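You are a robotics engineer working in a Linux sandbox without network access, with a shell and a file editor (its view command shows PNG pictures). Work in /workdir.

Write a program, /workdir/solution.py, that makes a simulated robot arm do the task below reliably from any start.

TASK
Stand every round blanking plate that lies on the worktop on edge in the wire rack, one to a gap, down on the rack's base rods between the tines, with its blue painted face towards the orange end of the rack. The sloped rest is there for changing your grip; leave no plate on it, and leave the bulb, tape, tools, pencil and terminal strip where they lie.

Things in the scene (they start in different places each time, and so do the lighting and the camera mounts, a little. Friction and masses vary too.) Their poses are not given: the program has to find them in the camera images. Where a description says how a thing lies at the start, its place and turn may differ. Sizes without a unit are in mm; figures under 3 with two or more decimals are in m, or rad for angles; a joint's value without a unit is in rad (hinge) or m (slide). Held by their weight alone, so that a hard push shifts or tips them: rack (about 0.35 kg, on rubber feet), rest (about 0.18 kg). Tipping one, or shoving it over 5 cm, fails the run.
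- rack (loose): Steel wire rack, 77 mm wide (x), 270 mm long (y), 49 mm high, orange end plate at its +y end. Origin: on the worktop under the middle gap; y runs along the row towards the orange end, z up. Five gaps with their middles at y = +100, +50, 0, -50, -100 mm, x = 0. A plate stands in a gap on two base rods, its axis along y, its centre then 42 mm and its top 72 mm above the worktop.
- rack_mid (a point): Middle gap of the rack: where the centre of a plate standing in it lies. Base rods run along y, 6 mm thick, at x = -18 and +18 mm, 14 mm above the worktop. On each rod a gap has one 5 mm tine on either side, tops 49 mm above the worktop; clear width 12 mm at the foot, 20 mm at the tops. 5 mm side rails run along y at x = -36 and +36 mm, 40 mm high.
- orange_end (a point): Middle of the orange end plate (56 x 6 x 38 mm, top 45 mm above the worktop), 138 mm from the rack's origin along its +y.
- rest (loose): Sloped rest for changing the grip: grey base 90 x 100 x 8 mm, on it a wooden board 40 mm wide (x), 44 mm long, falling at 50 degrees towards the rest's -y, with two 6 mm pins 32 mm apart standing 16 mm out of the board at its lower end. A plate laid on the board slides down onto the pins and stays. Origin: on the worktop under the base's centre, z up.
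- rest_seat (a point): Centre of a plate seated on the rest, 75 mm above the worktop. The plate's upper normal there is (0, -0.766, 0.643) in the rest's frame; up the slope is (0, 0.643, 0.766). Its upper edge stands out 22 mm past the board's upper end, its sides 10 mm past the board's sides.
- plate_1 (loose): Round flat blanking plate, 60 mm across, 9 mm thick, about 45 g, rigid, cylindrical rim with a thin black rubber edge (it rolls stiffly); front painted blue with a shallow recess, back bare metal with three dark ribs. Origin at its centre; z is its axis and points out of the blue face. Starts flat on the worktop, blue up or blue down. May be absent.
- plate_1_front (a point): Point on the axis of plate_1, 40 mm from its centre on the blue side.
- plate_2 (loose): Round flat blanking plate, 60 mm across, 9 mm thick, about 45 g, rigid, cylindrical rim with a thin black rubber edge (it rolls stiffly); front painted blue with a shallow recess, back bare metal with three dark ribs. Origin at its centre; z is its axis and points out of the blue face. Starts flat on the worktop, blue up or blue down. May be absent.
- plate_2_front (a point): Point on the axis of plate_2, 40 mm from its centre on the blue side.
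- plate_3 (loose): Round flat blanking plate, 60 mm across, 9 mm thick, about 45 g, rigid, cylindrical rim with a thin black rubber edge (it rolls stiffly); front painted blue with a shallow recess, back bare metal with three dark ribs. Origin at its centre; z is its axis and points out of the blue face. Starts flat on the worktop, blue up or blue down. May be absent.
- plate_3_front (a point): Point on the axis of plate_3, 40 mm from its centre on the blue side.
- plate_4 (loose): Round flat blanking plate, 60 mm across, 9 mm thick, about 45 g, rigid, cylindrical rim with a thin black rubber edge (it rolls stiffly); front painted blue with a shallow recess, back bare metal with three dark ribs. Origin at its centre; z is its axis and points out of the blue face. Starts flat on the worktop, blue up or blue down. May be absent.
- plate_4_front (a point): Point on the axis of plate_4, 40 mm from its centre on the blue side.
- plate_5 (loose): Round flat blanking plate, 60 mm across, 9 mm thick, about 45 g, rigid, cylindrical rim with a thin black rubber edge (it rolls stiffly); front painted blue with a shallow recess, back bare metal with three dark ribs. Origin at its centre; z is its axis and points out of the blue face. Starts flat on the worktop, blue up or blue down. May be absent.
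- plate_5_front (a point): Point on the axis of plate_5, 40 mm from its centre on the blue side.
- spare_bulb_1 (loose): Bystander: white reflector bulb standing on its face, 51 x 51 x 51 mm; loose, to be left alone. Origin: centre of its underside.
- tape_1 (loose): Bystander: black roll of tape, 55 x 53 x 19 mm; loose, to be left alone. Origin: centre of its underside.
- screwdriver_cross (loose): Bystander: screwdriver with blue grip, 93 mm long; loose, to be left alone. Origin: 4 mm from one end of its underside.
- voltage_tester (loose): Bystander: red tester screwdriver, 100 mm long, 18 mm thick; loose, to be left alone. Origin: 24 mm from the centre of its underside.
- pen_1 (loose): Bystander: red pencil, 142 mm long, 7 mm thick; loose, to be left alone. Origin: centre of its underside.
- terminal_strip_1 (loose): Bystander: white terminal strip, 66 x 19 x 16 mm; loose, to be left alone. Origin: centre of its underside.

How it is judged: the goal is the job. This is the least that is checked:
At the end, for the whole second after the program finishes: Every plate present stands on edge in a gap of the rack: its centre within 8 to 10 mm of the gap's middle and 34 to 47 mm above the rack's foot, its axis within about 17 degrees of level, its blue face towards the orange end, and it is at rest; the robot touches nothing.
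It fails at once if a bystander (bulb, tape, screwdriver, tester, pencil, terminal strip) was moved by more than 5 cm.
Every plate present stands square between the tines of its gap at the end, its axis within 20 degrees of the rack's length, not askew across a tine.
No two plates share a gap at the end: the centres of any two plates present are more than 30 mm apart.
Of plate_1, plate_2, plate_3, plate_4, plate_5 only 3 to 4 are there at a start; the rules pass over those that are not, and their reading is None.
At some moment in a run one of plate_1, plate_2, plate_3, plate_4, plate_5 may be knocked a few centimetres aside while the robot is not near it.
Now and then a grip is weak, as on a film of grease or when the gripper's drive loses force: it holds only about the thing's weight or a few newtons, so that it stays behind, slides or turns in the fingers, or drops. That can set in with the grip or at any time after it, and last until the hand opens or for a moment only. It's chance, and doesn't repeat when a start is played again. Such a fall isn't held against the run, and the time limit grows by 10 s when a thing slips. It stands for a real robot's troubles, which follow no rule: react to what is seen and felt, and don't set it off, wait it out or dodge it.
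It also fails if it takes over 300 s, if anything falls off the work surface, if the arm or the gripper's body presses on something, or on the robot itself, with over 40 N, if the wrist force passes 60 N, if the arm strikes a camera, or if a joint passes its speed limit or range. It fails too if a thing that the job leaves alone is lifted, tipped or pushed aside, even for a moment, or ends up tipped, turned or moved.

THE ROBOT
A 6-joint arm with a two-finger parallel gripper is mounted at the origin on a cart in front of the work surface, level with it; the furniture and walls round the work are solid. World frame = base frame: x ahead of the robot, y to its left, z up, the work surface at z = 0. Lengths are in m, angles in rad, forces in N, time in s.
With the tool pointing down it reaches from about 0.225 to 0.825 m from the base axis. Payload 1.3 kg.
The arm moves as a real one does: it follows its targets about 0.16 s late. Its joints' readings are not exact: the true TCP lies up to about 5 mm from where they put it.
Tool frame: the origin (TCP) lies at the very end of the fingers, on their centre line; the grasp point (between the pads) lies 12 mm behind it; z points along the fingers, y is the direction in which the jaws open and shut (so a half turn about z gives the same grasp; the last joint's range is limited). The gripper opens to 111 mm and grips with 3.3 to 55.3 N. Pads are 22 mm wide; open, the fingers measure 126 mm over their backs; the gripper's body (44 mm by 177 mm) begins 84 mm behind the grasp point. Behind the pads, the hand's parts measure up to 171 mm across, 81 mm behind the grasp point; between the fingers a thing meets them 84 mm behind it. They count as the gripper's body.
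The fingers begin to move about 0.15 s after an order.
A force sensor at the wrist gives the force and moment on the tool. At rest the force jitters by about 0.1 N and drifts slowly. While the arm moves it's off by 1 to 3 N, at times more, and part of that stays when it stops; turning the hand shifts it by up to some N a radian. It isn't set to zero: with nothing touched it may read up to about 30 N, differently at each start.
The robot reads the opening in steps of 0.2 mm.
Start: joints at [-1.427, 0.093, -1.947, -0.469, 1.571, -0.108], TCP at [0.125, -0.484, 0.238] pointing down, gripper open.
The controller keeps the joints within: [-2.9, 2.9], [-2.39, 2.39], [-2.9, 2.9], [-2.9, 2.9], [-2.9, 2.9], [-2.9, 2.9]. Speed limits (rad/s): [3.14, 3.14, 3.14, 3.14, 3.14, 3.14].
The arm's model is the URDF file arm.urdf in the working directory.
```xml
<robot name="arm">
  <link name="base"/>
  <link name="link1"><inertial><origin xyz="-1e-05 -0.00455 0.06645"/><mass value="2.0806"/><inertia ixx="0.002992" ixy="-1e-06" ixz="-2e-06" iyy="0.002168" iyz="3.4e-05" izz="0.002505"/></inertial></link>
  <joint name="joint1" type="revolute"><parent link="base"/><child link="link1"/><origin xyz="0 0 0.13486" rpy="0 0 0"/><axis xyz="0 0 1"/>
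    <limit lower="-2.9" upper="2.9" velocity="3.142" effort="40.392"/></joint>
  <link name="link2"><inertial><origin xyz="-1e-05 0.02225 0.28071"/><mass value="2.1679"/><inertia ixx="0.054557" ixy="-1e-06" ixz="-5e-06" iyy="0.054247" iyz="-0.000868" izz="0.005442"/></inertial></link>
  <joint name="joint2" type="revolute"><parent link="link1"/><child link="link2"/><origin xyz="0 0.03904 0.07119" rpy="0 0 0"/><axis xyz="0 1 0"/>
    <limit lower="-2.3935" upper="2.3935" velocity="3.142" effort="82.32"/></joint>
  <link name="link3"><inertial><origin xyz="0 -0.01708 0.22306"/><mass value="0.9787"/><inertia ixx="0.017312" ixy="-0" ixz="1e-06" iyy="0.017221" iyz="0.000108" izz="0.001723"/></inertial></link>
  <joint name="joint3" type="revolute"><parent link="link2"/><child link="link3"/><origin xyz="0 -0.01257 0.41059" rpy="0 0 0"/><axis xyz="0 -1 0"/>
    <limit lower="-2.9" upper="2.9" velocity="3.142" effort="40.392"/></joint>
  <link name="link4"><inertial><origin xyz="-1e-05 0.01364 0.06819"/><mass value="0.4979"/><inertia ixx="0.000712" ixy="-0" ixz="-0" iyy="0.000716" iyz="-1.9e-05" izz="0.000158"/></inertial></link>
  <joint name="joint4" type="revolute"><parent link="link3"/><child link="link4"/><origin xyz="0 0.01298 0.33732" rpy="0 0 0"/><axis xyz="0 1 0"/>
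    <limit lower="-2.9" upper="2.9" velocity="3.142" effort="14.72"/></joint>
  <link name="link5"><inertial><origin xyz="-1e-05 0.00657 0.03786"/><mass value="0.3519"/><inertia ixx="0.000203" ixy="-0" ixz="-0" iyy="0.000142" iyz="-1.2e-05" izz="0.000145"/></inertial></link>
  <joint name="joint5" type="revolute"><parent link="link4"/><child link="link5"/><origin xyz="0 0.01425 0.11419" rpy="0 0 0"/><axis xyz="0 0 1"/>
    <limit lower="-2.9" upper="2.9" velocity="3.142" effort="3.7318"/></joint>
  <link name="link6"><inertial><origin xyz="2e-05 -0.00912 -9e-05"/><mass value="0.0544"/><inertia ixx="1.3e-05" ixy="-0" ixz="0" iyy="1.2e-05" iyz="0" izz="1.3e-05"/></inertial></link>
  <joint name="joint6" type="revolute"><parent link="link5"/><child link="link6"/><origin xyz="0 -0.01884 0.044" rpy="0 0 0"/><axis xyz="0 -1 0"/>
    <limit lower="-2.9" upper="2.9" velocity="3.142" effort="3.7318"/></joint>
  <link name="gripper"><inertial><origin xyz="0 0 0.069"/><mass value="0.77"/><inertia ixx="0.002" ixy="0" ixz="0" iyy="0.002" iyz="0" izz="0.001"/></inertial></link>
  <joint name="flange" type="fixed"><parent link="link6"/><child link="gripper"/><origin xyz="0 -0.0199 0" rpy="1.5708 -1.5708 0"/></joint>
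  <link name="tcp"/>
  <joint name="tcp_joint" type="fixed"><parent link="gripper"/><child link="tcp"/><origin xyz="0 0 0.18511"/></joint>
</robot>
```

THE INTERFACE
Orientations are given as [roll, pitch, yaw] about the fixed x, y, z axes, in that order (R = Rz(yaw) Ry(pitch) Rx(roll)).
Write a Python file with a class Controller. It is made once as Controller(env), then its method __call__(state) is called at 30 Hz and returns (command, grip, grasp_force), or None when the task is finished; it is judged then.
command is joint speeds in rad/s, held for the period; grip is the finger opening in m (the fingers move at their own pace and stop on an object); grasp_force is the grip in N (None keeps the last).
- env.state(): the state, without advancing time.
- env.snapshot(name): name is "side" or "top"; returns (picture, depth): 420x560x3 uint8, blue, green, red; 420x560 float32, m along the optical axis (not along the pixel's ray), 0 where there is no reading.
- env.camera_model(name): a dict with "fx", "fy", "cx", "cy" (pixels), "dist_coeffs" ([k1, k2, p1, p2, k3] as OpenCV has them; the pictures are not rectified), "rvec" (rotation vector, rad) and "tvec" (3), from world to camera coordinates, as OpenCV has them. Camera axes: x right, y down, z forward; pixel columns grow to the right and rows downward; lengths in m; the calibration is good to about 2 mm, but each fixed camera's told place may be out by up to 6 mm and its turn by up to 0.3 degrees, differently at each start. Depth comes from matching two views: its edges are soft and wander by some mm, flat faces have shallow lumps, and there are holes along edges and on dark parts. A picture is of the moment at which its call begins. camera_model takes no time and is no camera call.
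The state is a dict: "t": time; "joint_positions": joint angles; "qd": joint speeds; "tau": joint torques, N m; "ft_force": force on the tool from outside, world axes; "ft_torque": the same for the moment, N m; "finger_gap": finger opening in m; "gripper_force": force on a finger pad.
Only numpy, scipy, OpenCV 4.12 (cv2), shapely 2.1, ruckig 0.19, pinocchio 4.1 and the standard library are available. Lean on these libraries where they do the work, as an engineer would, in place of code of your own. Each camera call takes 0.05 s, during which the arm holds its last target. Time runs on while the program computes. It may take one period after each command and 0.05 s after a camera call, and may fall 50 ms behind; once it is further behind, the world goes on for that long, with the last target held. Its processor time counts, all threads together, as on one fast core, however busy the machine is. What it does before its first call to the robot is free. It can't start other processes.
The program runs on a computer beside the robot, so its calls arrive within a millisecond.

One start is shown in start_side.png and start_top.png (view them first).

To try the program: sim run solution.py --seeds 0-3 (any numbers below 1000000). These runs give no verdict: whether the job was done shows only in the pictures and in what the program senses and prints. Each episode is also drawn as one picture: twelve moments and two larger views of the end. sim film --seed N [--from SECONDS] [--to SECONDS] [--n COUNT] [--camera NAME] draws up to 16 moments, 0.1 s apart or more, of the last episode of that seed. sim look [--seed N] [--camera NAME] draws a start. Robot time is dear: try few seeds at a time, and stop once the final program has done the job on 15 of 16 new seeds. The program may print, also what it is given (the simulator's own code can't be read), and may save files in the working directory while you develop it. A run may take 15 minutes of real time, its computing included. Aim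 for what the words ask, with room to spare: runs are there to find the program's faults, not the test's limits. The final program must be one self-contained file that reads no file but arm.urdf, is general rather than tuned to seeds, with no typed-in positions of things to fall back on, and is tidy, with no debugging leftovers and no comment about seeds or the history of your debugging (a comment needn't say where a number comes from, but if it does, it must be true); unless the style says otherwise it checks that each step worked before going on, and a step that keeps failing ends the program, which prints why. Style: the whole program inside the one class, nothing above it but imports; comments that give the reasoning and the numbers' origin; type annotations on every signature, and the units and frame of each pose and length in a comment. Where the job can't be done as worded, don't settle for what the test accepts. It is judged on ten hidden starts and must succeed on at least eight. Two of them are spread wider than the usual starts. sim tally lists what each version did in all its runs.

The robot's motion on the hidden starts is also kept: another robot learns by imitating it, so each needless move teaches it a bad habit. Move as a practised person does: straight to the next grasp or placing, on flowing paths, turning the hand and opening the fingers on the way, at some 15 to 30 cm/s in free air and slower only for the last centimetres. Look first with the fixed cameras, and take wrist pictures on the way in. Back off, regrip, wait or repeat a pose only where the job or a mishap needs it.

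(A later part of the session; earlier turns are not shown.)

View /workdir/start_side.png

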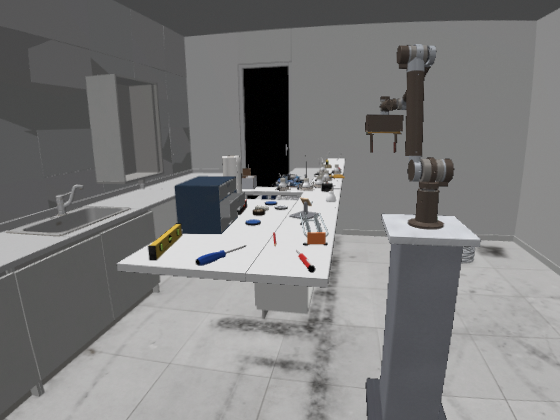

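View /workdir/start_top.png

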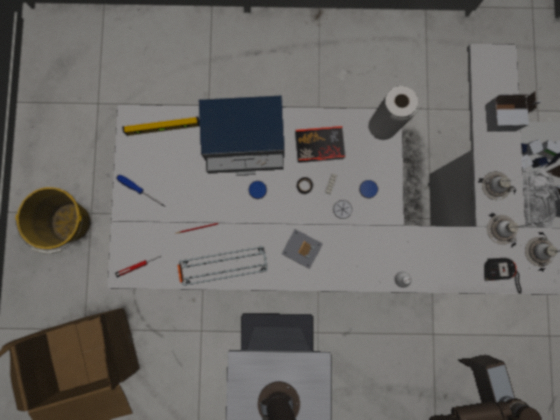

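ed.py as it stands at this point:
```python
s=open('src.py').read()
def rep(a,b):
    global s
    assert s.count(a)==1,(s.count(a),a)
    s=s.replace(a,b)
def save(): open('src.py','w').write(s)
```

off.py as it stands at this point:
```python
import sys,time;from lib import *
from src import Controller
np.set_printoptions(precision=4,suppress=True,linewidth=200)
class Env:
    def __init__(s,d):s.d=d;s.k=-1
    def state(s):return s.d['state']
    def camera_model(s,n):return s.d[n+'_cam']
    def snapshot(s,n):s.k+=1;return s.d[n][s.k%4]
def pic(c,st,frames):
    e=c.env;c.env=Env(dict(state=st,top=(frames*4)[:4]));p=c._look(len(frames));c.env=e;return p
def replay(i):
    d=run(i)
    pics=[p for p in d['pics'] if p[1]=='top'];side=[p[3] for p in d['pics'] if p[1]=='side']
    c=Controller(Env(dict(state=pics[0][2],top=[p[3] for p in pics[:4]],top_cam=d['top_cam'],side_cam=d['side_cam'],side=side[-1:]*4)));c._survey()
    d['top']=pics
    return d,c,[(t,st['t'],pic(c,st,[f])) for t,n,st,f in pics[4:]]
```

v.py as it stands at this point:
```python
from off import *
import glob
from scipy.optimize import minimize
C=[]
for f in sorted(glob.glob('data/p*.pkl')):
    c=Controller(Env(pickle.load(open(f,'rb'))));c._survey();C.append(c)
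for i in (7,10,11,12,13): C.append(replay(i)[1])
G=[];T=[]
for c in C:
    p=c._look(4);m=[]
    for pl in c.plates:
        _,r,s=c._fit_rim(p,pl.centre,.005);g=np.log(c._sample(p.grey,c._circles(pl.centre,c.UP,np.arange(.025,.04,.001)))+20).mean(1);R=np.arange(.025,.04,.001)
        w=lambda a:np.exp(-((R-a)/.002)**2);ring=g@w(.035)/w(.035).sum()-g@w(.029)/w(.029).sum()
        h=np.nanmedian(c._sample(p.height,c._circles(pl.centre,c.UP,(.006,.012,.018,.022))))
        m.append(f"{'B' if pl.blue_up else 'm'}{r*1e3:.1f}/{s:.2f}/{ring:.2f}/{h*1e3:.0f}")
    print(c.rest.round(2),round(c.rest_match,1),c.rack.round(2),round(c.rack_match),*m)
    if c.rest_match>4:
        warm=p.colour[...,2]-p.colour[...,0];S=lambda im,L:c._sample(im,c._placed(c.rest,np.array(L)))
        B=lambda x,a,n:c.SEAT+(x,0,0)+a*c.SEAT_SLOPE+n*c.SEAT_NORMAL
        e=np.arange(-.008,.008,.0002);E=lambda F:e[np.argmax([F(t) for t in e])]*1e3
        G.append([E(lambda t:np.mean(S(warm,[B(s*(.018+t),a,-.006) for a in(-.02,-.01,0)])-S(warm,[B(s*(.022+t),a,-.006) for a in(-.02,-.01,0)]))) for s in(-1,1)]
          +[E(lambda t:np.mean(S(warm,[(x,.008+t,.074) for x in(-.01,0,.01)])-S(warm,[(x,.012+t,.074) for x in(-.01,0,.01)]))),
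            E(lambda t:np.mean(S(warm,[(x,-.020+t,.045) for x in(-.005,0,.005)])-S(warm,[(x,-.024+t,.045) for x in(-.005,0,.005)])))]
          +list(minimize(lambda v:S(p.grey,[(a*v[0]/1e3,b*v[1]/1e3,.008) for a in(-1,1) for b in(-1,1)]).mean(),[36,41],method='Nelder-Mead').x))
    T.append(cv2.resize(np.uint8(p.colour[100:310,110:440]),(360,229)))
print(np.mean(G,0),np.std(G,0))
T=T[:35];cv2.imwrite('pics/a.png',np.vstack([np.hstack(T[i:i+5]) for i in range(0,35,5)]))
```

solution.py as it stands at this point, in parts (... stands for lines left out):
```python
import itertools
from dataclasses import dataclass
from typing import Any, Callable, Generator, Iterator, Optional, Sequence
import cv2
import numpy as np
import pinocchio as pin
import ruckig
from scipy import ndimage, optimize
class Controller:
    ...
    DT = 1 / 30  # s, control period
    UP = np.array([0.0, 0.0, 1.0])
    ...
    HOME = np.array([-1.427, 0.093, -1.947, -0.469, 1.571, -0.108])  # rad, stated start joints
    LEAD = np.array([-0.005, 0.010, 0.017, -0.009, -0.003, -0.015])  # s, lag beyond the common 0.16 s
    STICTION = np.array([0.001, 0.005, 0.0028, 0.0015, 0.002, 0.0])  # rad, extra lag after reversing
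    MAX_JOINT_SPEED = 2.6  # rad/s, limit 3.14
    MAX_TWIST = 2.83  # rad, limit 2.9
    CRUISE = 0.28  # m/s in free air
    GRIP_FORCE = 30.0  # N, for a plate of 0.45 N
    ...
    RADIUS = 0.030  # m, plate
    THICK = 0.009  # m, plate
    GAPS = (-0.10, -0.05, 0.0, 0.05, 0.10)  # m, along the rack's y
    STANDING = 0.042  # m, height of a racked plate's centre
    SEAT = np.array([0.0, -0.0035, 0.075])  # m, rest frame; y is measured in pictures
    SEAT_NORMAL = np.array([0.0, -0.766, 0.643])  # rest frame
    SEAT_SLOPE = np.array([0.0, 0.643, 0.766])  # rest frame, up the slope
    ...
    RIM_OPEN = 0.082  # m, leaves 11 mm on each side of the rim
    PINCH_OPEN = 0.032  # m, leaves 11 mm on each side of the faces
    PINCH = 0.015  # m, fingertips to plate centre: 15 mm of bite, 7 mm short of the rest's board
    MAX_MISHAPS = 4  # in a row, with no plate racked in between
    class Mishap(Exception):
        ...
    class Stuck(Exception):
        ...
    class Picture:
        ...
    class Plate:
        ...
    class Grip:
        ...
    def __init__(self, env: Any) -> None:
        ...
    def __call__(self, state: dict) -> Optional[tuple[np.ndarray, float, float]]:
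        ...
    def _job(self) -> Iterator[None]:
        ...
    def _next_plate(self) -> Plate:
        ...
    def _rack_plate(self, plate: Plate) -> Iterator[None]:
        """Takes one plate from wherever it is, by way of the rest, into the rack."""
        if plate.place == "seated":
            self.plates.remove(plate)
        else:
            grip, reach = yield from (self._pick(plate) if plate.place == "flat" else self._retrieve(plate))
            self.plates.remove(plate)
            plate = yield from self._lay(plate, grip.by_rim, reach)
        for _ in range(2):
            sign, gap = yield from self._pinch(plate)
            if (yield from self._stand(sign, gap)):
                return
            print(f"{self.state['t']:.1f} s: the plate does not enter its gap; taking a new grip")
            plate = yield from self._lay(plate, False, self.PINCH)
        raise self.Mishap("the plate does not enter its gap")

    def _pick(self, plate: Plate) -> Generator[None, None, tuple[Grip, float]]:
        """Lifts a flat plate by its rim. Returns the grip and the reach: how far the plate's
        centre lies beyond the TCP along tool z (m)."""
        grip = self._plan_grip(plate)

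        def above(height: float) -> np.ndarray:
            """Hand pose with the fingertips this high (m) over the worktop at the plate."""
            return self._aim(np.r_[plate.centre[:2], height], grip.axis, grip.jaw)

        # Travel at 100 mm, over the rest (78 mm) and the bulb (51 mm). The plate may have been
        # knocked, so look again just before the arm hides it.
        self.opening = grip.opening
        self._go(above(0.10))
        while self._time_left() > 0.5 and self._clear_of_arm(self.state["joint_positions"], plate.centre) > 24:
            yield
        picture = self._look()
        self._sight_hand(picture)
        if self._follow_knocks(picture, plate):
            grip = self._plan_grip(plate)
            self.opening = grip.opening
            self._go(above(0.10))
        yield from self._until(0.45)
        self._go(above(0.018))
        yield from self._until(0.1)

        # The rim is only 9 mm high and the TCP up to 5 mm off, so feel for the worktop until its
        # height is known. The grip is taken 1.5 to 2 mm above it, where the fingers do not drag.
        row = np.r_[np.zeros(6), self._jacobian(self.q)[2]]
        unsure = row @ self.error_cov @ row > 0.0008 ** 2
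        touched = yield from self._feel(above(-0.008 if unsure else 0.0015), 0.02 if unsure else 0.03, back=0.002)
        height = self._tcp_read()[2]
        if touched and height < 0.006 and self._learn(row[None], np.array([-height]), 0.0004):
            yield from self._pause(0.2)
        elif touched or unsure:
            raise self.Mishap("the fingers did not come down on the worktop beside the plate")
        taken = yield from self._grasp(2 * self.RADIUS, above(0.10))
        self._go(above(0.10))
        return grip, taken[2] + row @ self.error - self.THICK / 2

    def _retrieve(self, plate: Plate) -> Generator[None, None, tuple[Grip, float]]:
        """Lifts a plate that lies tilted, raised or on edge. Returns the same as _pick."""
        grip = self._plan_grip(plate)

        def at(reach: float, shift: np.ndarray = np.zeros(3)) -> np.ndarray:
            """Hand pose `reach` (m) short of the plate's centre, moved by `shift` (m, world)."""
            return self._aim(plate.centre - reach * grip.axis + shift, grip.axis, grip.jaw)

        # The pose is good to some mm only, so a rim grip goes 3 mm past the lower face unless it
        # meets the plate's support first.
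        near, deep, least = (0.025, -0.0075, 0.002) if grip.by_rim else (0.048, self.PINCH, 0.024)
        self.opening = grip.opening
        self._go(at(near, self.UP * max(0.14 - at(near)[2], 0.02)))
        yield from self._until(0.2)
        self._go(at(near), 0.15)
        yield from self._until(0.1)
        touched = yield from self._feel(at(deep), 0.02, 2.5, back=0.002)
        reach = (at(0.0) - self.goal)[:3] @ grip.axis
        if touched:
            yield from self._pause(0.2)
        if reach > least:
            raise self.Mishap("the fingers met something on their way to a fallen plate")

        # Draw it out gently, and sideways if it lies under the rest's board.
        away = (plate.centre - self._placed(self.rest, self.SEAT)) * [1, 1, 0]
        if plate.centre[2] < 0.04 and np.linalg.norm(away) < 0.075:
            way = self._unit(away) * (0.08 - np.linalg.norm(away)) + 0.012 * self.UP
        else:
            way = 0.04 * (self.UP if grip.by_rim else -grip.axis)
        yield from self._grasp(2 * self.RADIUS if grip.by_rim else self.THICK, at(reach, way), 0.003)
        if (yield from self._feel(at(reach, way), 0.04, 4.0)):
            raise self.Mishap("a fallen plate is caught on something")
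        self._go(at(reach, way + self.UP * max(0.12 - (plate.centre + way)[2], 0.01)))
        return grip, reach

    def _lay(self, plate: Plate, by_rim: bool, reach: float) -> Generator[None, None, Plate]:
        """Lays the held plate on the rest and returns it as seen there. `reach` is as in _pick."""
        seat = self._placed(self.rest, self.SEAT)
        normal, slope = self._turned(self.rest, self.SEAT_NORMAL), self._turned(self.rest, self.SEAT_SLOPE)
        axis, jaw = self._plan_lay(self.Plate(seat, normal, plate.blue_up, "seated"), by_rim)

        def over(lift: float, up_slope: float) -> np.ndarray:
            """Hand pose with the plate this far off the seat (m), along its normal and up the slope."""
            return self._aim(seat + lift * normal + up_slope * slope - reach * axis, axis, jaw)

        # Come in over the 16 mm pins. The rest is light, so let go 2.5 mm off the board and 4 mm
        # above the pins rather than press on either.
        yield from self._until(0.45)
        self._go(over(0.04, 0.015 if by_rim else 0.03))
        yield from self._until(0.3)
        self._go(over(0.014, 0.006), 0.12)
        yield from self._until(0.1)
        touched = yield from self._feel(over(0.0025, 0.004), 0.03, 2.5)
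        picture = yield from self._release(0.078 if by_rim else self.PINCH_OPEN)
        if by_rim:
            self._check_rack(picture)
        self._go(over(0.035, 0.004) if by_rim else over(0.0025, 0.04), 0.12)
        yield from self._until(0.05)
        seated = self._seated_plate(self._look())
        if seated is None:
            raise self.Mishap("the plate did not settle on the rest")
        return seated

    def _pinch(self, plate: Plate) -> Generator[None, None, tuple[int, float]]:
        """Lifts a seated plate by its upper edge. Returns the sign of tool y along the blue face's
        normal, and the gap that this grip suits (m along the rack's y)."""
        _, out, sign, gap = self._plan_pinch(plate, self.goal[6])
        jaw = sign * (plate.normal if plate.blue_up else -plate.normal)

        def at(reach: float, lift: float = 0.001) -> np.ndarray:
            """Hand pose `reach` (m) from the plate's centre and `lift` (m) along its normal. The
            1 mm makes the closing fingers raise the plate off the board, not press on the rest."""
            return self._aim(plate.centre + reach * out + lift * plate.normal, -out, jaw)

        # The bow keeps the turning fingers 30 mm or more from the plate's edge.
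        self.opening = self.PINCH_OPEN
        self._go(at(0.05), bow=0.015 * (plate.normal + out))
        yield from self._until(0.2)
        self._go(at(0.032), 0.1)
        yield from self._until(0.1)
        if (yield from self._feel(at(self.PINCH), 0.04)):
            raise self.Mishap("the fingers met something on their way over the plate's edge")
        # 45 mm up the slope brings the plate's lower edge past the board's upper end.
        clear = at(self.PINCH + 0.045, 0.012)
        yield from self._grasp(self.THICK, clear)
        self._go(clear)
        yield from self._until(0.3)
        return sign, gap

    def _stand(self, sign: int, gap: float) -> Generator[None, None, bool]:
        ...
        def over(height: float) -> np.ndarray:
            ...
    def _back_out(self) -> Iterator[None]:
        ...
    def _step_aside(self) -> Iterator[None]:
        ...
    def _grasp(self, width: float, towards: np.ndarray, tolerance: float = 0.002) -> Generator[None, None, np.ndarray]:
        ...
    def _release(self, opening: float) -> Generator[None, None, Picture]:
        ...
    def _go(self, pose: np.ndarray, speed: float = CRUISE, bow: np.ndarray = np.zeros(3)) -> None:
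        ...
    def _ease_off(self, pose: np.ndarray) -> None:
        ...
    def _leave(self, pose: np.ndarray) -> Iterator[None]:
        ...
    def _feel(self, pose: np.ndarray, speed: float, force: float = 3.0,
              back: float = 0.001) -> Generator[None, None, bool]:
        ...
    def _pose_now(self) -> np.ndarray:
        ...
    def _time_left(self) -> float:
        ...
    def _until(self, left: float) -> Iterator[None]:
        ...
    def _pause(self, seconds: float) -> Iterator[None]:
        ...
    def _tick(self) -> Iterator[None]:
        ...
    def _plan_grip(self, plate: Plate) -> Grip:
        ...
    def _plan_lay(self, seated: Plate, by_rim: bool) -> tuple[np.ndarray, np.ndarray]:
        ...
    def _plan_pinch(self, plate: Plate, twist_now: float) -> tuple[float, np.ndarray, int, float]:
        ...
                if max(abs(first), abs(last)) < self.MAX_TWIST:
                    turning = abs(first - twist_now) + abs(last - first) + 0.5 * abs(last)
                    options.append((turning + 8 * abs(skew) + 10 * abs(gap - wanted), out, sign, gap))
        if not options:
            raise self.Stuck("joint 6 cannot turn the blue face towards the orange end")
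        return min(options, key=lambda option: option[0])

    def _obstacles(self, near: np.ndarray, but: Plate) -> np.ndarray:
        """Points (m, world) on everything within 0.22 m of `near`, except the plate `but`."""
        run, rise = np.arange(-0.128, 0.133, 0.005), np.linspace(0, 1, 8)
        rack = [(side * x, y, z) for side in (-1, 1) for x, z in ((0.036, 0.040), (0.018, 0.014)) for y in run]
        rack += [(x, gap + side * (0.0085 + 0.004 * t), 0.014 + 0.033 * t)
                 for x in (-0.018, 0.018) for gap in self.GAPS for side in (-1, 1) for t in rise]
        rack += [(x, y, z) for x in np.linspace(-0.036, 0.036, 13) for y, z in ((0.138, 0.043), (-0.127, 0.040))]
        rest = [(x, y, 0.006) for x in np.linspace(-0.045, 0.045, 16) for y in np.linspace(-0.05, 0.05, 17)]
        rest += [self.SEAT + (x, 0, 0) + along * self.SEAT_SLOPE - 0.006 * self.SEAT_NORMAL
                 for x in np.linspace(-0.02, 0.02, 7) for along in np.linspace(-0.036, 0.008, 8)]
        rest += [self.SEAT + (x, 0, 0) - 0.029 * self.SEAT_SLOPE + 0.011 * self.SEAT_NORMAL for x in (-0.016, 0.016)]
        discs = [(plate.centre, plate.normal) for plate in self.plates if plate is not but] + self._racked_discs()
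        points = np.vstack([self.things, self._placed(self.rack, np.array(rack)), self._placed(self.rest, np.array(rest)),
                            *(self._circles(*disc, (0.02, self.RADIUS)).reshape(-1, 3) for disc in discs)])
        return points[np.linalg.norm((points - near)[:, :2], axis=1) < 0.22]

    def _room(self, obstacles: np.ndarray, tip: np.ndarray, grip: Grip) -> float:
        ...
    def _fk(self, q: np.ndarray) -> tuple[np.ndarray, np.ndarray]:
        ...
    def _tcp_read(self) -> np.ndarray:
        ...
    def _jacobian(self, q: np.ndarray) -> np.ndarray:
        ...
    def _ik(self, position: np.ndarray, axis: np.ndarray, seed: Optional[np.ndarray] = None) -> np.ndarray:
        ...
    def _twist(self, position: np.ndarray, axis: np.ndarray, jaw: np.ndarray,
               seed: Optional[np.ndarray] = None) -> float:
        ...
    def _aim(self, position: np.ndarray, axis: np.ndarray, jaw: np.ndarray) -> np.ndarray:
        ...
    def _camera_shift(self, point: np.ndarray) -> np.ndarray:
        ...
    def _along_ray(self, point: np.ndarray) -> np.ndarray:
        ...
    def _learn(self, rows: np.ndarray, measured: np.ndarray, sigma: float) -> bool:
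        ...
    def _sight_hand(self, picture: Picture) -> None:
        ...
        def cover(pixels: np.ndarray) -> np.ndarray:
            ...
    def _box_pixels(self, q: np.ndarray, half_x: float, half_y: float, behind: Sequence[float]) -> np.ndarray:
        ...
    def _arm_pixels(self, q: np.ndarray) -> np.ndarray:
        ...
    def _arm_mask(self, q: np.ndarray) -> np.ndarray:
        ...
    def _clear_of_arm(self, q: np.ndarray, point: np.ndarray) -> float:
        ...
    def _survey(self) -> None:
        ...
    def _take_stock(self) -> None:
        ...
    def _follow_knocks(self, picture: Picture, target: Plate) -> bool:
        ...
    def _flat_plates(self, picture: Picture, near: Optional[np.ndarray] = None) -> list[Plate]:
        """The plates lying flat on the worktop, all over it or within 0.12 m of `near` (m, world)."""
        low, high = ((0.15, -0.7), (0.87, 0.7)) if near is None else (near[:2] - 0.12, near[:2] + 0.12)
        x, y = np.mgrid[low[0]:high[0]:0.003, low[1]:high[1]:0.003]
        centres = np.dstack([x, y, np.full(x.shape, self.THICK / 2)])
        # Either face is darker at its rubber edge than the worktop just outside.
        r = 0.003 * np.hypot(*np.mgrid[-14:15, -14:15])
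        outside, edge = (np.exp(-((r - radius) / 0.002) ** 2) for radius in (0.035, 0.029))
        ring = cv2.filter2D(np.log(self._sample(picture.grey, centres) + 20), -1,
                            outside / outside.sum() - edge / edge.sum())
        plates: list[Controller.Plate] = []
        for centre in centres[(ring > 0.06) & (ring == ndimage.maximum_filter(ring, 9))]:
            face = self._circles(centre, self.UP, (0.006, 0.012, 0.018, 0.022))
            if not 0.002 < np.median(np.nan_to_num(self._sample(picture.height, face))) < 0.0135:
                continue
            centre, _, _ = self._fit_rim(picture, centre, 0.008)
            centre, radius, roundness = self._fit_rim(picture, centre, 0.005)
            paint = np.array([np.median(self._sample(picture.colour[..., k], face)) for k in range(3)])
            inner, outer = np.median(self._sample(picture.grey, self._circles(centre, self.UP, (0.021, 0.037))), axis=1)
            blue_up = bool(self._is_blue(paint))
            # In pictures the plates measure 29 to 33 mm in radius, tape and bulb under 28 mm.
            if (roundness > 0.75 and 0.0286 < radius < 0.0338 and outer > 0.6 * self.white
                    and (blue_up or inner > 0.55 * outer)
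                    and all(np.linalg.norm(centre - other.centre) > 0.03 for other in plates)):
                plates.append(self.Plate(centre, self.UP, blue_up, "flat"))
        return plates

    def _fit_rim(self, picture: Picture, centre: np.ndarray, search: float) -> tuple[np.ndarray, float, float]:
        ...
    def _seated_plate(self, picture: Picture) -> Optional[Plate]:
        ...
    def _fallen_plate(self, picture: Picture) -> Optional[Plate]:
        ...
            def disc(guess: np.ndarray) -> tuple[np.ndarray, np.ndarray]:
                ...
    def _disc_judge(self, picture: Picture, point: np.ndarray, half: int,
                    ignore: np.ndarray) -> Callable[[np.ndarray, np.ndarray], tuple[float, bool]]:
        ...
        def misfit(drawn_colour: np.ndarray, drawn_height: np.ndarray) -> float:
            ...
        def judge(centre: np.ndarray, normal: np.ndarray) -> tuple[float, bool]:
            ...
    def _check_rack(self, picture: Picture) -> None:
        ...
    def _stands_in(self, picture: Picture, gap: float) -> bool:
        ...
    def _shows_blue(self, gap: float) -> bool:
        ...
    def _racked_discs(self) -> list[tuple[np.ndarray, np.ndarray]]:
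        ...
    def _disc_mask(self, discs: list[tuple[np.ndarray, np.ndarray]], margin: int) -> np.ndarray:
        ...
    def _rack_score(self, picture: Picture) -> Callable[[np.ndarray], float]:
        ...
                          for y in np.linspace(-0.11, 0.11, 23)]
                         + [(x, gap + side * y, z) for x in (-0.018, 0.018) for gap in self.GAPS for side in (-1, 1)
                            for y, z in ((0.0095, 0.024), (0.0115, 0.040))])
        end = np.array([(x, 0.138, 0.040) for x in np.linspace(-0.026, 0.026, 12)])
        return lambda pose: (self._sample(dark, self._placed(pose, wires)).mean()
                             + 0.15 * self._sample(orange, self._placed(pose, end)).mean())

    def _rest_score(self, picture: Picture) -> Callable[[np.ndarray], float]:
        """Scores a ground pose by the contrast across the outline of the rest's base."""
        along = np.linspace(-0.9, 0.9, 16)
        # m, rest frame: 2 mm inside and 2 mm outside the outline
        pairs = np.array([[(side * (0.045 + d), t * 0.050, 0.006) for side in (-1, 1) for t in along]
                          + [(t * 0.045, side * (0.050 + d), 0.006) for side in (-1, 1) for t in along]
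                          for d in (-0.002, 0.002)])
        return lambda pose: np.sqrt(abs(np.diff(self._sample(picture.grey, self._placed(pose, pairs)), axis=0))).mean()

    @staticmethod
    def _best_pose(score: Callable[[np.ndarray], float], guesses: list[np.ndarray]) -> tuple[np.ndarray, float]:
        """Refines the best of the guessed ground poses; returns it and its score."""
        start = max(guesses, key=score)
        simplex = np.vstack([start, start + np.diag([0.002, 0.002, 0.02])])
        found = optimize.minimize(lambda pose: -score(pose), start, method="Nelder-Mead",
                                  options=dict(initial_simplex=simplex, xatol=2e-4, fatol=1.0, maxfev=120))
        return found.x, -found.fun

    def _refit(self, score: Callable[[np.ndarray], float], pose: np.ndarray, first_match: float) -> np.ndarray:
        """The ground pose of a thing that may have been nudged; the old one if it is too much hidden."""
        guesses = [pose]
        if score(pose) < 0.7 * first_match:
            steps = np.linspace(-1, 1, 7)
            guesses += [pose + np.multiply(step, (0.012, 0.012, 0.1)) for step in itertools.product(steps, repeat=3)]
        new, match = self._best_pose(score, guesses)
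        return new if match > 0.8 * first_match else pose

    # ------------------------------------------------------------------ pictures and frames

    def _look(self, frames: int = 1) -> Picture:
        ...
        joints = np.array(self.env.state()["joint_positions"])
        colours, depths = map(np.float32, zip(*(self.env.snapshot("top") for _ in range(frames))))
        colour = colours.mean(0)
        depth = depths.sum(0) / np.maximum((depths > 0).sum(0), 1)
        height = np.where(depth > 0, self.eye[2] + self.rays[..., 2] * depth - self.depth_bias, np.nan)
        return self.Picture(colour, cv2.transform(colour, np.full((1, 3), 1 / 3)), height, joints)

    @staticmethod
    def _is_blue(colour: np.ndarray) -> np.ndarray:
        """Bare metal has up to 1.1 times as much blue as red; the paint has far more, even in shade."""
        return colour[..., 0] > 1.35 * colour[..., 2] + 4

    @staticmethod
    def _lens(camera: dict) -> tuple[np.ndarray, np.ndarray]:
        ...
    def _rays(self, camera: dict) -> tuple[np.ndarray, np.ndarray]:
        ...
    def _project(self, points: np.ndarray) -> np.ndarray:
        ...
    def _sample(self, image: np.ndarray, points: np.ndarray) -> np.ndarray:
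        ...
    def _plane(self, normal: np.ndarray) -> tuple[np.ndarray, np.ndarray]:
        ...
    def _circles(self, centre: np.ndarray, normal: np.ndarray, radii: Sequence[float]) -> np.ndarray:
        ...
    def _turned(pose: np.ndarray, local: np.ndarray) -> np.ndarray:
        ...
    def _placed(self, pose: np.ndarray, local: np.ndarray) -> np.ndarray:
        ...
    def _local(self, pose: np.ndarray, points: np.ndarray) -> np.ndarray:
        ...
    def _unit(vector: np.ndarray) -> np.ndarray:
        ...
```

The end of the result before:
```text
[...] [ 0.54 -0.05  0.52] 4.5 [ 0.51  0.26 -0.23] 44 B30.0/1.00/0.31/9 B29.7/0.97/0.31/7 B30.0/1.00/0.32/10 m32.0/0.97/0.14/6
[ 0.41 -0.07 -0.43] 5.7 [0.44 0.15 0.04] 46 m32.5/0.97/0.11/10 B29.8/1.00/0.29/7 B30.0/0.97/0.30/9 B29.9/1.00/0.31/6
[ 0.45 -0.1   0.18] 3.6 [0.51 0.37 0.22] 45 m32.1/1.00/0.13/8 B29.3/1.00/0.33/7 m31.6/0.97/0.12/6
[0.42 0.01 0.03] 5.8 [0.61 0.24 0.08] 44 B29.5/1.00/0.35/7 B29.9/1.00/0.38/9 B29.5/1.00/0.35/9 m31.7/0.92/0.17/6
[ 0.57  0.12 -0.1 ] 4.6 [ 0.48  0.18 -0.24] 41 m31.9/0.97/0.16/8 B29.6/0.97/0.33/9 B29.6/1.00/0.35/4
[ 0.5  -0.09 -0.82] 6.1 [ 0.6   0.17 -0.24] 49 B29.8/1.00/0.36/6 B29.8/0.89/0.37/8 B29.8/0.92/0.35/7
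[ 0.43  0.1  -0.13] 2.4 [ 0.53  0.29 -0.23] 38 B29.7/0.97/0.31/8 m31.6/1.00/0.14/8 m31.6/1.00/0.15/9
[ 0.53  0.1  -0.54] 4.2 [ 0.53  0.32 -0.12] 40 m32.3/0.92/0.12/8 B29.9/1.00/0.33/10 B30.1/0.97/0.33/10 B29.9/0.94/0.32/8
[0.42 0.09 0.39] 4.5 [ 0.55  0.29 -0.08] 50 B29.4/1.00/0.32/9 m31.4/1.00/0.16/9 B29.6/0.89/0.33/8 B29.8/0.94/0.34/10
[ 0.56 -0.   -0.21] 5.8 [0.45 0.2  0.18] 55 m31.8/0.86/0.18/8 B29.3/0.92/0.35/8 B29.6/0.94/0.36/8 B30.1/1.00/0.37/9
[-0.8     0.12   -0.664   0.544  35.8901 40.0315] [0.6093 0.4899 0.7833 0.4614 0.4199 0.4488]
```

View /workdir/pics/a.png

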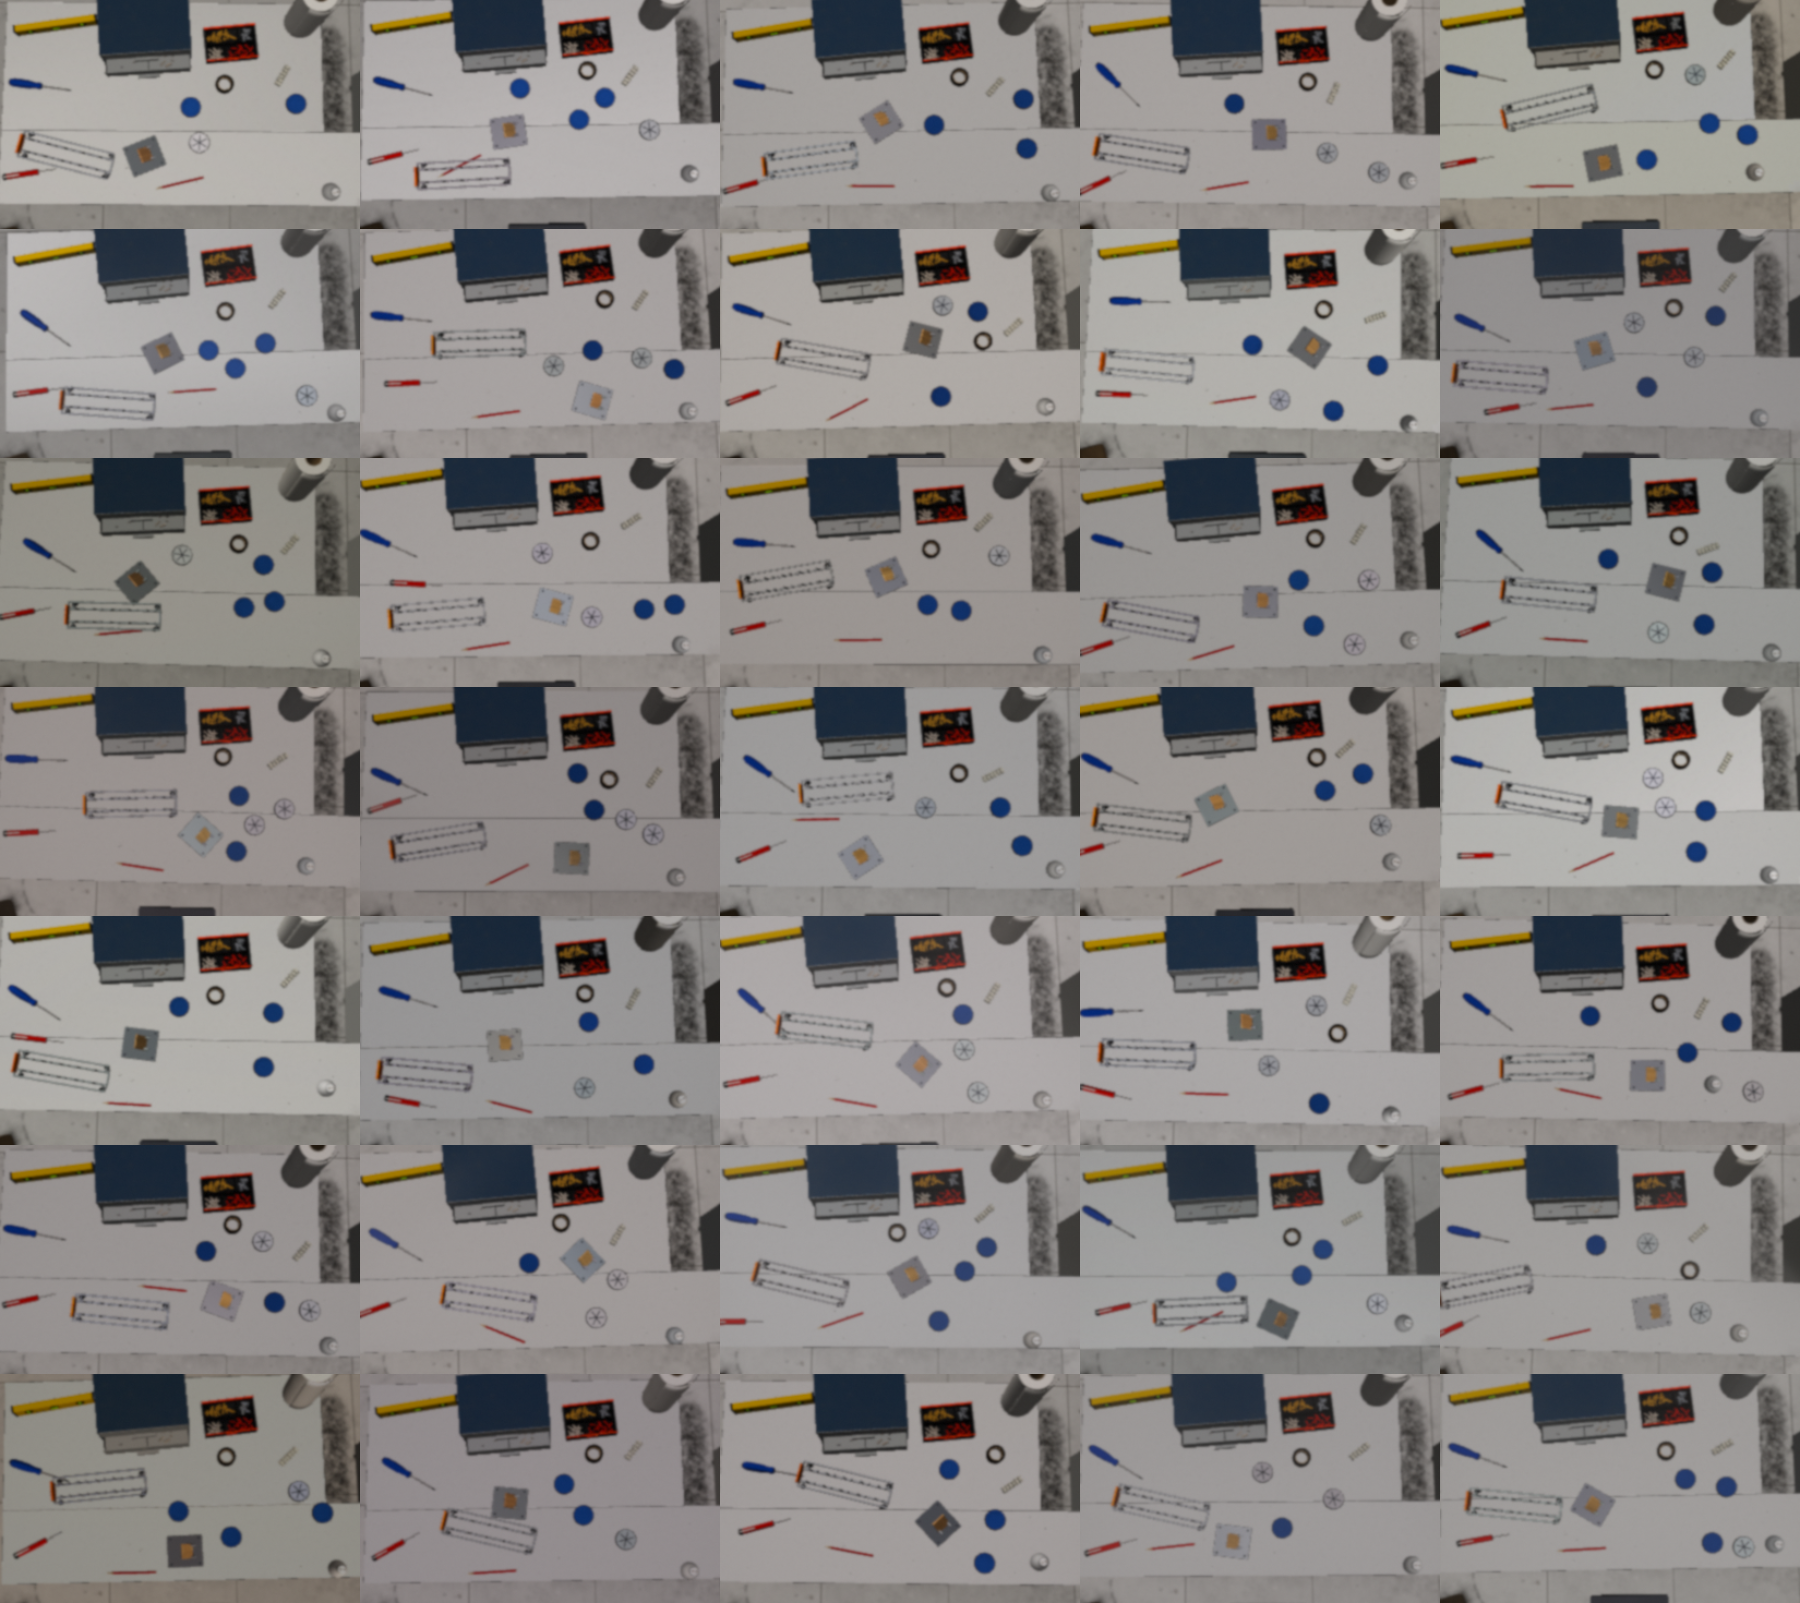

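```bash
cd /workdir; python3 - <<'E'
import ed
from ed import *
s=ed.s;a=s.index("    def _rest_score");b=s.index("    @staticmethod\n    def _best_pose")
ed.s=s[:a]+'''    def _rest_score(self, picture: Picture) -> Callable[[np.ndarray], float]:
        """Scores a ground pose by the contrast across the base's outline. The base can have the
        worktop's own shade, so the wooden board's outline and the four dark screws count too."""
        warm = picture.colour[..., 2] - picture.colour[..., 0]
        dark = cv2.morphologyEx(picture.grey, cv2.MORPH_BLACKHAT, np.ones((7, 7)))
        # m, rest frame, 2 mm inside and outside each outline; board and screws measured in pictures
        base, board = [], []
        for d in (-0.002, 0.002):
            base.append([point for side in (-1, 1) for t in np.linspace(-0.9, 0.9, 16)
                         for point in ((side * (0.045 + d), t * 0.050, 0.006), (t * 0.045, side * (0.050 + d), 0.006))])
            board.append([point for t in np.linspace(-1, 1, 4) for point in (
                (0.012 * t, 0.0093 + d, 0.074), (0.006 * t, -0.0215 - d, 0.045),
                *((side * (0.020 + d), -0.005 + 0.007 * t, 0.063 + 0.008 * t) for side in (-1, 1)))])
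        base, board = np.array(base), np.array(board)
        screws = np.array(list(itertools.product((-0.036, 0.036), (-0.040, 0.040), (0.008,))))

        def score(pose: np.ndarray) -> float:
            return (np.sqrt(abs(np.diff(self._sample(picture.grey, self._placed(pose, base)), axis=0))).mean()
                    - 0.06 * np.diff(self._sample(warm, self._placed(pose, board)), axis=0).mean()
                    + 0.06 * np.minimum(self._sample(dark, self._placed(pose, screws)), 40).mean())

        return score

'''+s[b:]
rep("(ring > 0.06)","(ring > 0.04)")
rep('''            face = self._circles(centre, self.UP, (0.006, 0.012, 0.018, 0.022))
            if not 0.002 < np.median(np.nan_to_num(self._sample(picture.height, face))) < 0.0135:
                continue
            centre, _, _ = self._fit_rim(picture, centre, 0.008)
''','''            centre, _, _ = self._fit_rim(picture, centre, 0.008)
            face = self._circles(centre, self.UP, (0.006, 0.012, 0.018, 0.022))
            if not 0.001 < np.median(np.nan_to_num(self._sample(picture.height, face))) < 0.014:
                continue
''')
rep("0.02 if unsure else 0.03, back=0.002)","0.016 if unsure else 0.03, 2.5, 0.002)")
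rep("self._feel(at(deep), 0.02, 2.5, back=0.002)","self._feel(at(deep), 0.02, 2.5, 0.002)")
rep('''        self._go(at(0.05), bow=0.015 * (plate.normal + out))
''','''        before = at(0.05)
        self._go(before, bow=0.015 * (plate.normal + out) * (np.linalg.norm((before - self.goal)[:3]) > 0.03))
''')
rep("# The bow keeps the turning fingers 30 mm or more from the plate's edge.","# Unless the hand is there already, a bow carries the turning fingers round the plate's edge.")
rep("self._go(over(0.04, 0.015 if by_rim else 0.03))","self._go(over(0.04, 0.015 if by_rim else 0.03), bow=0.01 * self.UP)")
s=ed.s;a=s.index("        # Draw it out gently");b=s.index("        yield from self._grasp(2 * self.RADIUS if")
ed.s=s[:a]+'''        # Draw it out gently: sideways if something hangs over it, else upwards or along the fingers.
        way = self._way_from_under(plate)
        if way is None:
            way = 0.04 * (self.UP if grip.by_rim else -grip.axis)
'''+s[b:]
rep('''    def _obstacles(self''','''    def _way_from_under(self, plate: Plate) -> Optional[np.ndarray]:
        """For a low plate partly under the rack's rail or the rest's board, the shift (m, world)
        that frees it; None if it can be lifted as it lies."""
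        points = self._obstacles(plate.centre, plate) - plate.centre
        over = points[(points[:, 2] > 0.02) & (np.linalg.norm(points[:, :2], axis=1) < self.RADIUS + 0.002)]
        if plate.centre[2] > 0.022 or len(over) < 2:
            return None
        away = -self._unit(over.mean(0) * [1, 1, 0])
        return away * ((over @ away).max() + self.RADIUS + 0.008) + 0.003 * self.UP

    def _obstacles(self''')
rep('''            grip, reach = yield from (self._pick(plate) if plate.place == "flat" else self._retrieve(plate))
''','''            in_the_open = plate.place == "flat" and self._way_from_under(plate) is None
            grip, reach = yield from (self._pick(plate) if in_the_open else self._retrieve(plate))
''')
rep('"""Lifts a plate that lies tilted, raised or on edge.','"""Lifts a plate that lies tilted, raised, on edge or tucked away.')
rep("Returns the same as _pick.","Returns as _pick does.")
rep("        self.dbg('stock'","        self.total = max(self.total, len(self.racked) + len(self.plates))\n        self.dbg('stock'")
save()
E
cat > dry.py <<'E'
from off import *
import glob,io,contextlib
class Dry(Controller):
    def _sight_hand(s,p):pass
    def _look(s,n=1):
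        if not hasattr(s,'p0'): s.p0=super()._look(4)
        return s.p0
    def _follow_knocks(s,p,t): return False
    def _check_rack(s,p):pass
    def _refit(s,a,p,m):return p
    def _lay(s,p,*a): s.cur=p; return (yield from super()._lay(p,*a))
    def _seated_plate(s,p): return s.Plate(s._placed(s.rest,s.SEAT),s._turned(s.rest,s.SEAT_NORMAL),s.cur.blue_up,'seated')
    def _take_stock(s):pass
    def _grasp(s,w,*a): s.w=w; return (yield from super()._grasp(w,*a))
    def dbg(s,*a):
        if a[0]=='grip': s.rooms.append(a[2])
        if a[0]=='pinch': s.pin.append((a[1][3],round(float(np.arccos(min(1,a[1][1][2]/.766))),2)))
for f in sorted(glob.glob('data/p*.pkl')):
    d=pickle.load(open(f,'rb'));c=Dry(Env(d));c.rooms=[];c.pin=[];c.error_cov*=1e-4;c.w=0;q=c.q.copy();gap=.111;Q=[];V=[];room=[];t=0;buf=io.StringIO();P=[]
    while 1:
        with contextlib.redirect_stdout(buf): r=c(dict(t=t,joint_positions=q.copy(),ft_force=np.zeros(3),finger_gap=gap,gripper_force=30))
        if r is None:break
        q+=r[0]/30;t+=1/30;gap=r[1] or c.w;Q.append(q.copy());V.append(r[0])
        p,R=c._fk(q);P.append(p);tall=c.things[c.things[:,2]>.03];x,y,z=((tall-p)@R).T
        room.append(min(np.max([abs(x)-.022,abs(y)-.089,z+.096,-.185-z],0).min(),np.max([abs(x)-.03,abs(y)-gap/2-.008,z-.0],0)[z>-.1].min(initial=1),np.linalg.norm(tall-(p-.24*R[:,2]),axis=1).min()-.045))
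    Q=np.array(Q);print(c.rest.round(2),round(c.rest_match,1),c.total,round(t),'qmax',abs(Q).max(0).round(2)[[2,3,4,5]],'q5min',Q[:,4].min().round(2),'v',abs(np.array(V)).max().round(2),'tcp',(np.linalg.norm(np.diff(P,axis=0),axis=1).max()*30).round(2),'room',round(min(room),3),min(c.rooms),c.pin,buf.getvalue()[:4])
E
python3 dry.py; cat > v.py <<'E'
from off import *
for i in (10,13):
    d,c,P=replay(i)
    for tag,t,p in P:
        if 'stock' in tag or 'release/_stand' in tag: print(round(t,1),c._best_pose(c._rest_score(p),[c.rest])[0]-c.rest,end=' | ')
    print()
E
python3 v.py
```

```text
[0.48 0.13 0.39] 9.3 3 45 qmax [2.62 1.21 2.28 2.58] q5min 0.87 v 2.0 tcp 0.29 room 0.013 0.0129 [(0.0, 0.0), (-0.05, 0.0), (-0.1, 0.0)] done
[0.53 0.1  0.14] 8.0 4 61 qmax [2.62 1.17 2.37 2.8 ] q5min 0.89 v 2.0 tcp 0.3 room -0.002 0.014 [(0.05, 0.0), (0.0, 0.0), (-0.05, 0.15), (-0.1, 0.0)] done
[0.57 0.07 0.56] 8.1 3 47 qmax [2.62 1.42 2.16 2.82] q5min 0.9 v 2.0 tcp 0.29 room 0.017 0.014 [(0.0, 0.0), (-0.05, 0.0), (-0.1, 0.0)] done
[ 0.54 -0.03  0.05] 8.0 3 47 qmax [2.62 1.19 2.31 2.48] q5min 0.87 v 2.0 tcp 0.29 room 0.012 0.0121 [(0.0, 0.0), (-0.05, 0.0), (-0.1, 0.0)] done
[0.43 0.06 0.19] 9.1 4 63 qmax [2.62 1.38 2.29 2.83] q5min 0.88 v 2.0 tcp 0.29 room 0.018 0.014 [(0.05, 0.15), (0.0, 0.15), (-0.05, 0.15), (-0.1, 0.0)] done
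[0.56 0.08 0.43] 8.3 4 60 qmax [2.62 1.21 2.24 2.74] q5min 0.88 v 2.0 tcp 0.29 room 0.023 0.0125 [(0.05, 0.0), (0.0, 0.0), (-0.05, 0.0), (-0.1, 0.0)] done
[ 0.41 -0.11 -0.31] 7.2 4 59 qmax [2.62 1.21 2.33 2.82] q5min 0.9 v 2.0 tcp 0.29 room 0.046 0.014 [(0.05, 0.0), (0.0, 0.0), (-0.05, 0.0), (-0.1, 0.0)] done
[ 0.59 -0.05 -0.27] 8.4 3 45 qmax [2.62 1.38 2.42 2.72] q5min 0.92 v 2.0 tcp 0.29 room 0.02 0.012 [(0.0, 0.0), (-0.05, 0.0), (-0.1, 0.0)] done
[ 0.57 -0.12 -0.59] 9.9 4 61 qmax [2.62 1.43 2.44 2.57] q5min 0.98 v 2.0 tcp 0.3 room 0.029 0.014 [(0.05, 0.0), (0.0, 0.0), (-0.05, 0.0), (-0.1, 0.0)] done
[0.55 0.08 0.32] 6.6 4 61 qmax [2.62 1.34 2.29 2.55] q5min 0.87 v 2.0 tcp 0.29 room 0.013 0.0132 [(0.05, 0.0), (0.0, 0.0), (-0.05, 0.0), (-0.1, 0.0)] done
[0.56 0.13 0.72] 8.2 4 60 qmax [2.62 1.5  2.13 2.77] q5min 0.91 v 2.0 tcp 0.29 room 0.01 0.0123 [(0.05, 0.0), (0.0, 0.0), (-0.05, 0.0), (-0.1, 0.0)] done
[ 0.48 -0.05 -0.26] 6.6 4 60 qmax [2.62 1.3  2.39 2.71] q5min 0.92 v 2.0 tcp 0.29 room 0.012 0.0118 [(0.05, 0.0), (0.0, 0.0), (-0.05, 0.0), (-0.1, 0.0)] done
[0.59 0.05 0.42] 7.6 3 47 qmax [2.62 1.23 2.22 2.81] q5min 0.88 v 2.0 tcp 0.29 room 0.027 0.014 [(0.05, 0.0), (0.1, 0.0), (-0.1, 0.0)] done
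[ 0.52  0.01 -0.05] 7.6 4 61 qmax [2.62 1.32 2.37 2.83] q5min 0.9 v 2.0 tcp 0.29 room 0.059 0.014 [(0.05, 0.0), (0.0, 0.0), (-0.05, 0.0), (-0.1, 0.0)] done
[ 0.56 -0.11 -0.23] 8.0 4 59 qmax [2.62 1.42 2.37 2.79] q5min 0.89 v 2.0 tcp 0.29 room 0.02 0.012 [(0.05, 0.0), (0.0, 0.15), (0.1, 0.0), (-0.1, 0.0)] done
[ 0.48 -0.05 -0.71] 5.7 4 59 qmax [2.62 1.68 2.44 2.29] q5min 1.07 v 2.0 tcp 0.3 room 0.05 0.014 [(0.05, 0.0), (0.0, 0.0), (-0.05, 0.0), (-0.1, 0.0)] done
[ 0.43 -0.07 -0.05] 6.6 4 61 qmax [2.62 1.11 2.26 2.82] q5min 0.88 v 2.0 tcp 0.29 room 0.013 0.014 [(0.05, 0.0), (0.0, 0.3), (-0.05, 0.0), (-0.1, 0.0)] done
[0.42 0.12 0.59] 7.0 3 46 qmax [2.69 2.31 2.17 2.81] q5min 0.87 v 2.45 tcp 0.3 room 0.031 0.014 [(0.0, 0.3), (-0.05, 0.3), (-0.1, 0.0)] done
[0.56 0.11 0.45] 8.2 3 48 qmax [2.62 1.15 2.25 2.63] q5min 0.87 v 2.0 tcp 0.29 room 0.024 0.014 [(0.0, 0.0), (-0.05, 0.0), (-0.1, 0.0)] done
[ 0.51  0.02 -0.09] 8.7 4 58 qmax [2.62 1.32 2.39 2.75] q5min 0.91 v 2.0 tcp 0.29 room 0.017 0.0135 [(0.05, 0.0), (0.0, 0.0), (-0.05, 0.0), (-0.1, 0.0)] done
[ 0.54  0.13 -0.11] 8.3 3 47 qmax [2.62 1.18 2.44 2.59] q5min 0.96 v 2.0 tcp 0.29 room 0.004 0.0122 [(0.0, 0.0), (-0.05, 0.0), (-0.1, 0.0)] done
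[0.55 0.11 0.07] 6.5 3 46 qmax [2.62 1.39 2.4  2.77] q5min 0.91 v 2.0 tcp 0.29 room 0.054 0.014 [(0.0, 0.0), (-0.05, 0.0), (-0.1, 0.0)] done
[ 0.47 -0.06 -0.73] 7.5 3 44 qmax [2.62 1.71 2.44 2.28] q5min 1.07 v 2.0 tcp 0.29 room 0.058 0.014 [(0.0, 0.0), (-0.05, 0.0), (-0.1, 0.0)] done
[0.62 0.03 0.06] 9.0 3 44 qmax [2.62 1.39 2.37 2.7 ] q5min 0.88 v 2.0 tcp 0.29 room 0.024 0.014 [(0.0, 0.0), (-0.05, 0.0), (-0.1, 0.0)] done
[ 0.47 -0.08 -0.  ] 7.9 4 61 qmax [2.62 1.15 2.26 2.82] q5min 0.87 v 2.0 tcp 0.29 room 0.009 0.01 [(0.05, 0.0), (0.0, 0.42), (0.1, 0.0), (-0.1, 0.0)] done
[ 0.49 -0.12 -0.34] 7.0 4 59 qmax [2.62 1.15 2.38 2.78] q5min 0.91 v 2.0 tcp 0.29 room 0.012 0.0125 [(0.05, 0.0), (0.0, 0.0), (-0.05, 0.0), (-0.1, 0.0)] done
[ 0.59 -0.13 -0.84] 7.4 3 44 qmax [2.62 1.62 2.42 2.28] q5min 1.07 v 2.0 tcp 0.29 room 0.012 0.014 [(0.0, 0.0), (-0.05, 0.0), (-0.1, 0.0)] done
[ 0.54 -0.05  0.53] 7.6 4 59 qmax [2.62 1.72 2.06 2.7 ] q5min 0.95 v 2.03 tcp 0.29 room 0.014 0.014 [(0.05, 0.0), (0.0, 0.0), (-0.05, 0.0), (-0.1, 0.0)] done
[ 0.41 -0.07 -0.45] 8.3 4 60 qmax [2.62 1.18 2.4  2.77] q5min 0.96 v 2.0 tcp 0.29 room 0.039 0.0121 [(0.1, 0.0), (0.0, 0.0), (-0.05, 0.0), (-0.1, 0.0)] done
[ 0.45 -0.1   0.18] 6.7 3 48 qmax [2.62 1.53 2.14 2.82] q5min 0.88 v 2.0 tcp 0.29 room 0.011 0.014 [(0.0, 0.0), (-0.05, 0.0), (-0.1, 0.0)] done
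[0.42 0.01 0.03] 8.7 4 62 qmax [2.62 1.31 2.3  2.78] q5min 0.89 v 2.0 tcp 0.29 room 0.038 0.014 [(0.1, 0.0), (0.0, 0.15), (-0.05, 0.15), (-0.1, 0.0)] done
[ 0.57  0.12 -0.1 ] 7.5 3 45 qmax [2.62 1.24 2.44 2.66] q5min 0.96 v 2.0 tcp 0.29 room 0.023 0.014 [(0.0, 0.0), (-0.05, 0.0), (-0.1, 0.0)] done
17.2 [-0.0003 -0.0001 -0.0056] | 17.3 [-0.0001 -0.     -0.0007] | 17.3 [-0.0004 -0.     -0.0007] | 17.4 [-0.0002  0.     -0.    ] | 36.5 [-0.0009 -0.0007 -0.0217] | 36.5 [-0.0009 -0.0007 -0.0216] | 36.6 [-0.0007 -0.0009 -0.0126] | 36.6 [-0.0006 -0.0009 -0.0144] | 53.3 [-0.0011 -0.0011 -0.0067] | 53.4 [-0.001  -0.0011 -0.0116] | 53.4 [-0.0011 -0.0012 -0.0187] | 53.5 [-0.0008 -0.0011 -0.0065] | 69.2 [-0.001  -0.001  -0.0106] | 71.6 [-0.0014 -0.0007 -0.0217] | 71.6 [-0.0013 -0.0007 -0.0215] | 71.7 [-0.0013 -0.0007 -0.0208] | 71.7 [-0.0013 -0.0007 -0.0185] | 
17.0 [-0.0001 -0.0001 -0.0011] | 17.0 [-0.0001 -0.      0.0005] | 17.1 [-0.0001 -0.     -0.0005] | 17.1 [-0.0001 -0.     -0.0002] | 34.8 [-0.0001 -0.      0.001 ] | 34.8 [-0.0001 -0.0002  0.0008] | 34.9 [-0.0002 -0.0001  0.0044] | 34.9 [-0.0002 -0.0002 -0.004 ] | 53.8 [-0.0003 -0.0007 -0.0161] | 53.9 [-0.0002 -0.0006 -0.0203] | 53.9 [-0.0003 -0.0007 -0.0176] | 54.0 [-0.0002 -0.0007 -0.0187] | 70.1 [-0.0008 -0.0007 -0.0149] | 87.1 [-0.0009 -0.0007 -0.0177] | 101.7 [-0.0008 -0.0007 -0.0208] | 103.9 [-0.0011 -0.0009 -0.012 ] | 103.9 [-0.0011 -0.0009 -0.0126] | 104.0 [-0.0011 -0.0009 -0.0124] | 104.0 [-0.0011 -0.0008 -0.0142] |
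```

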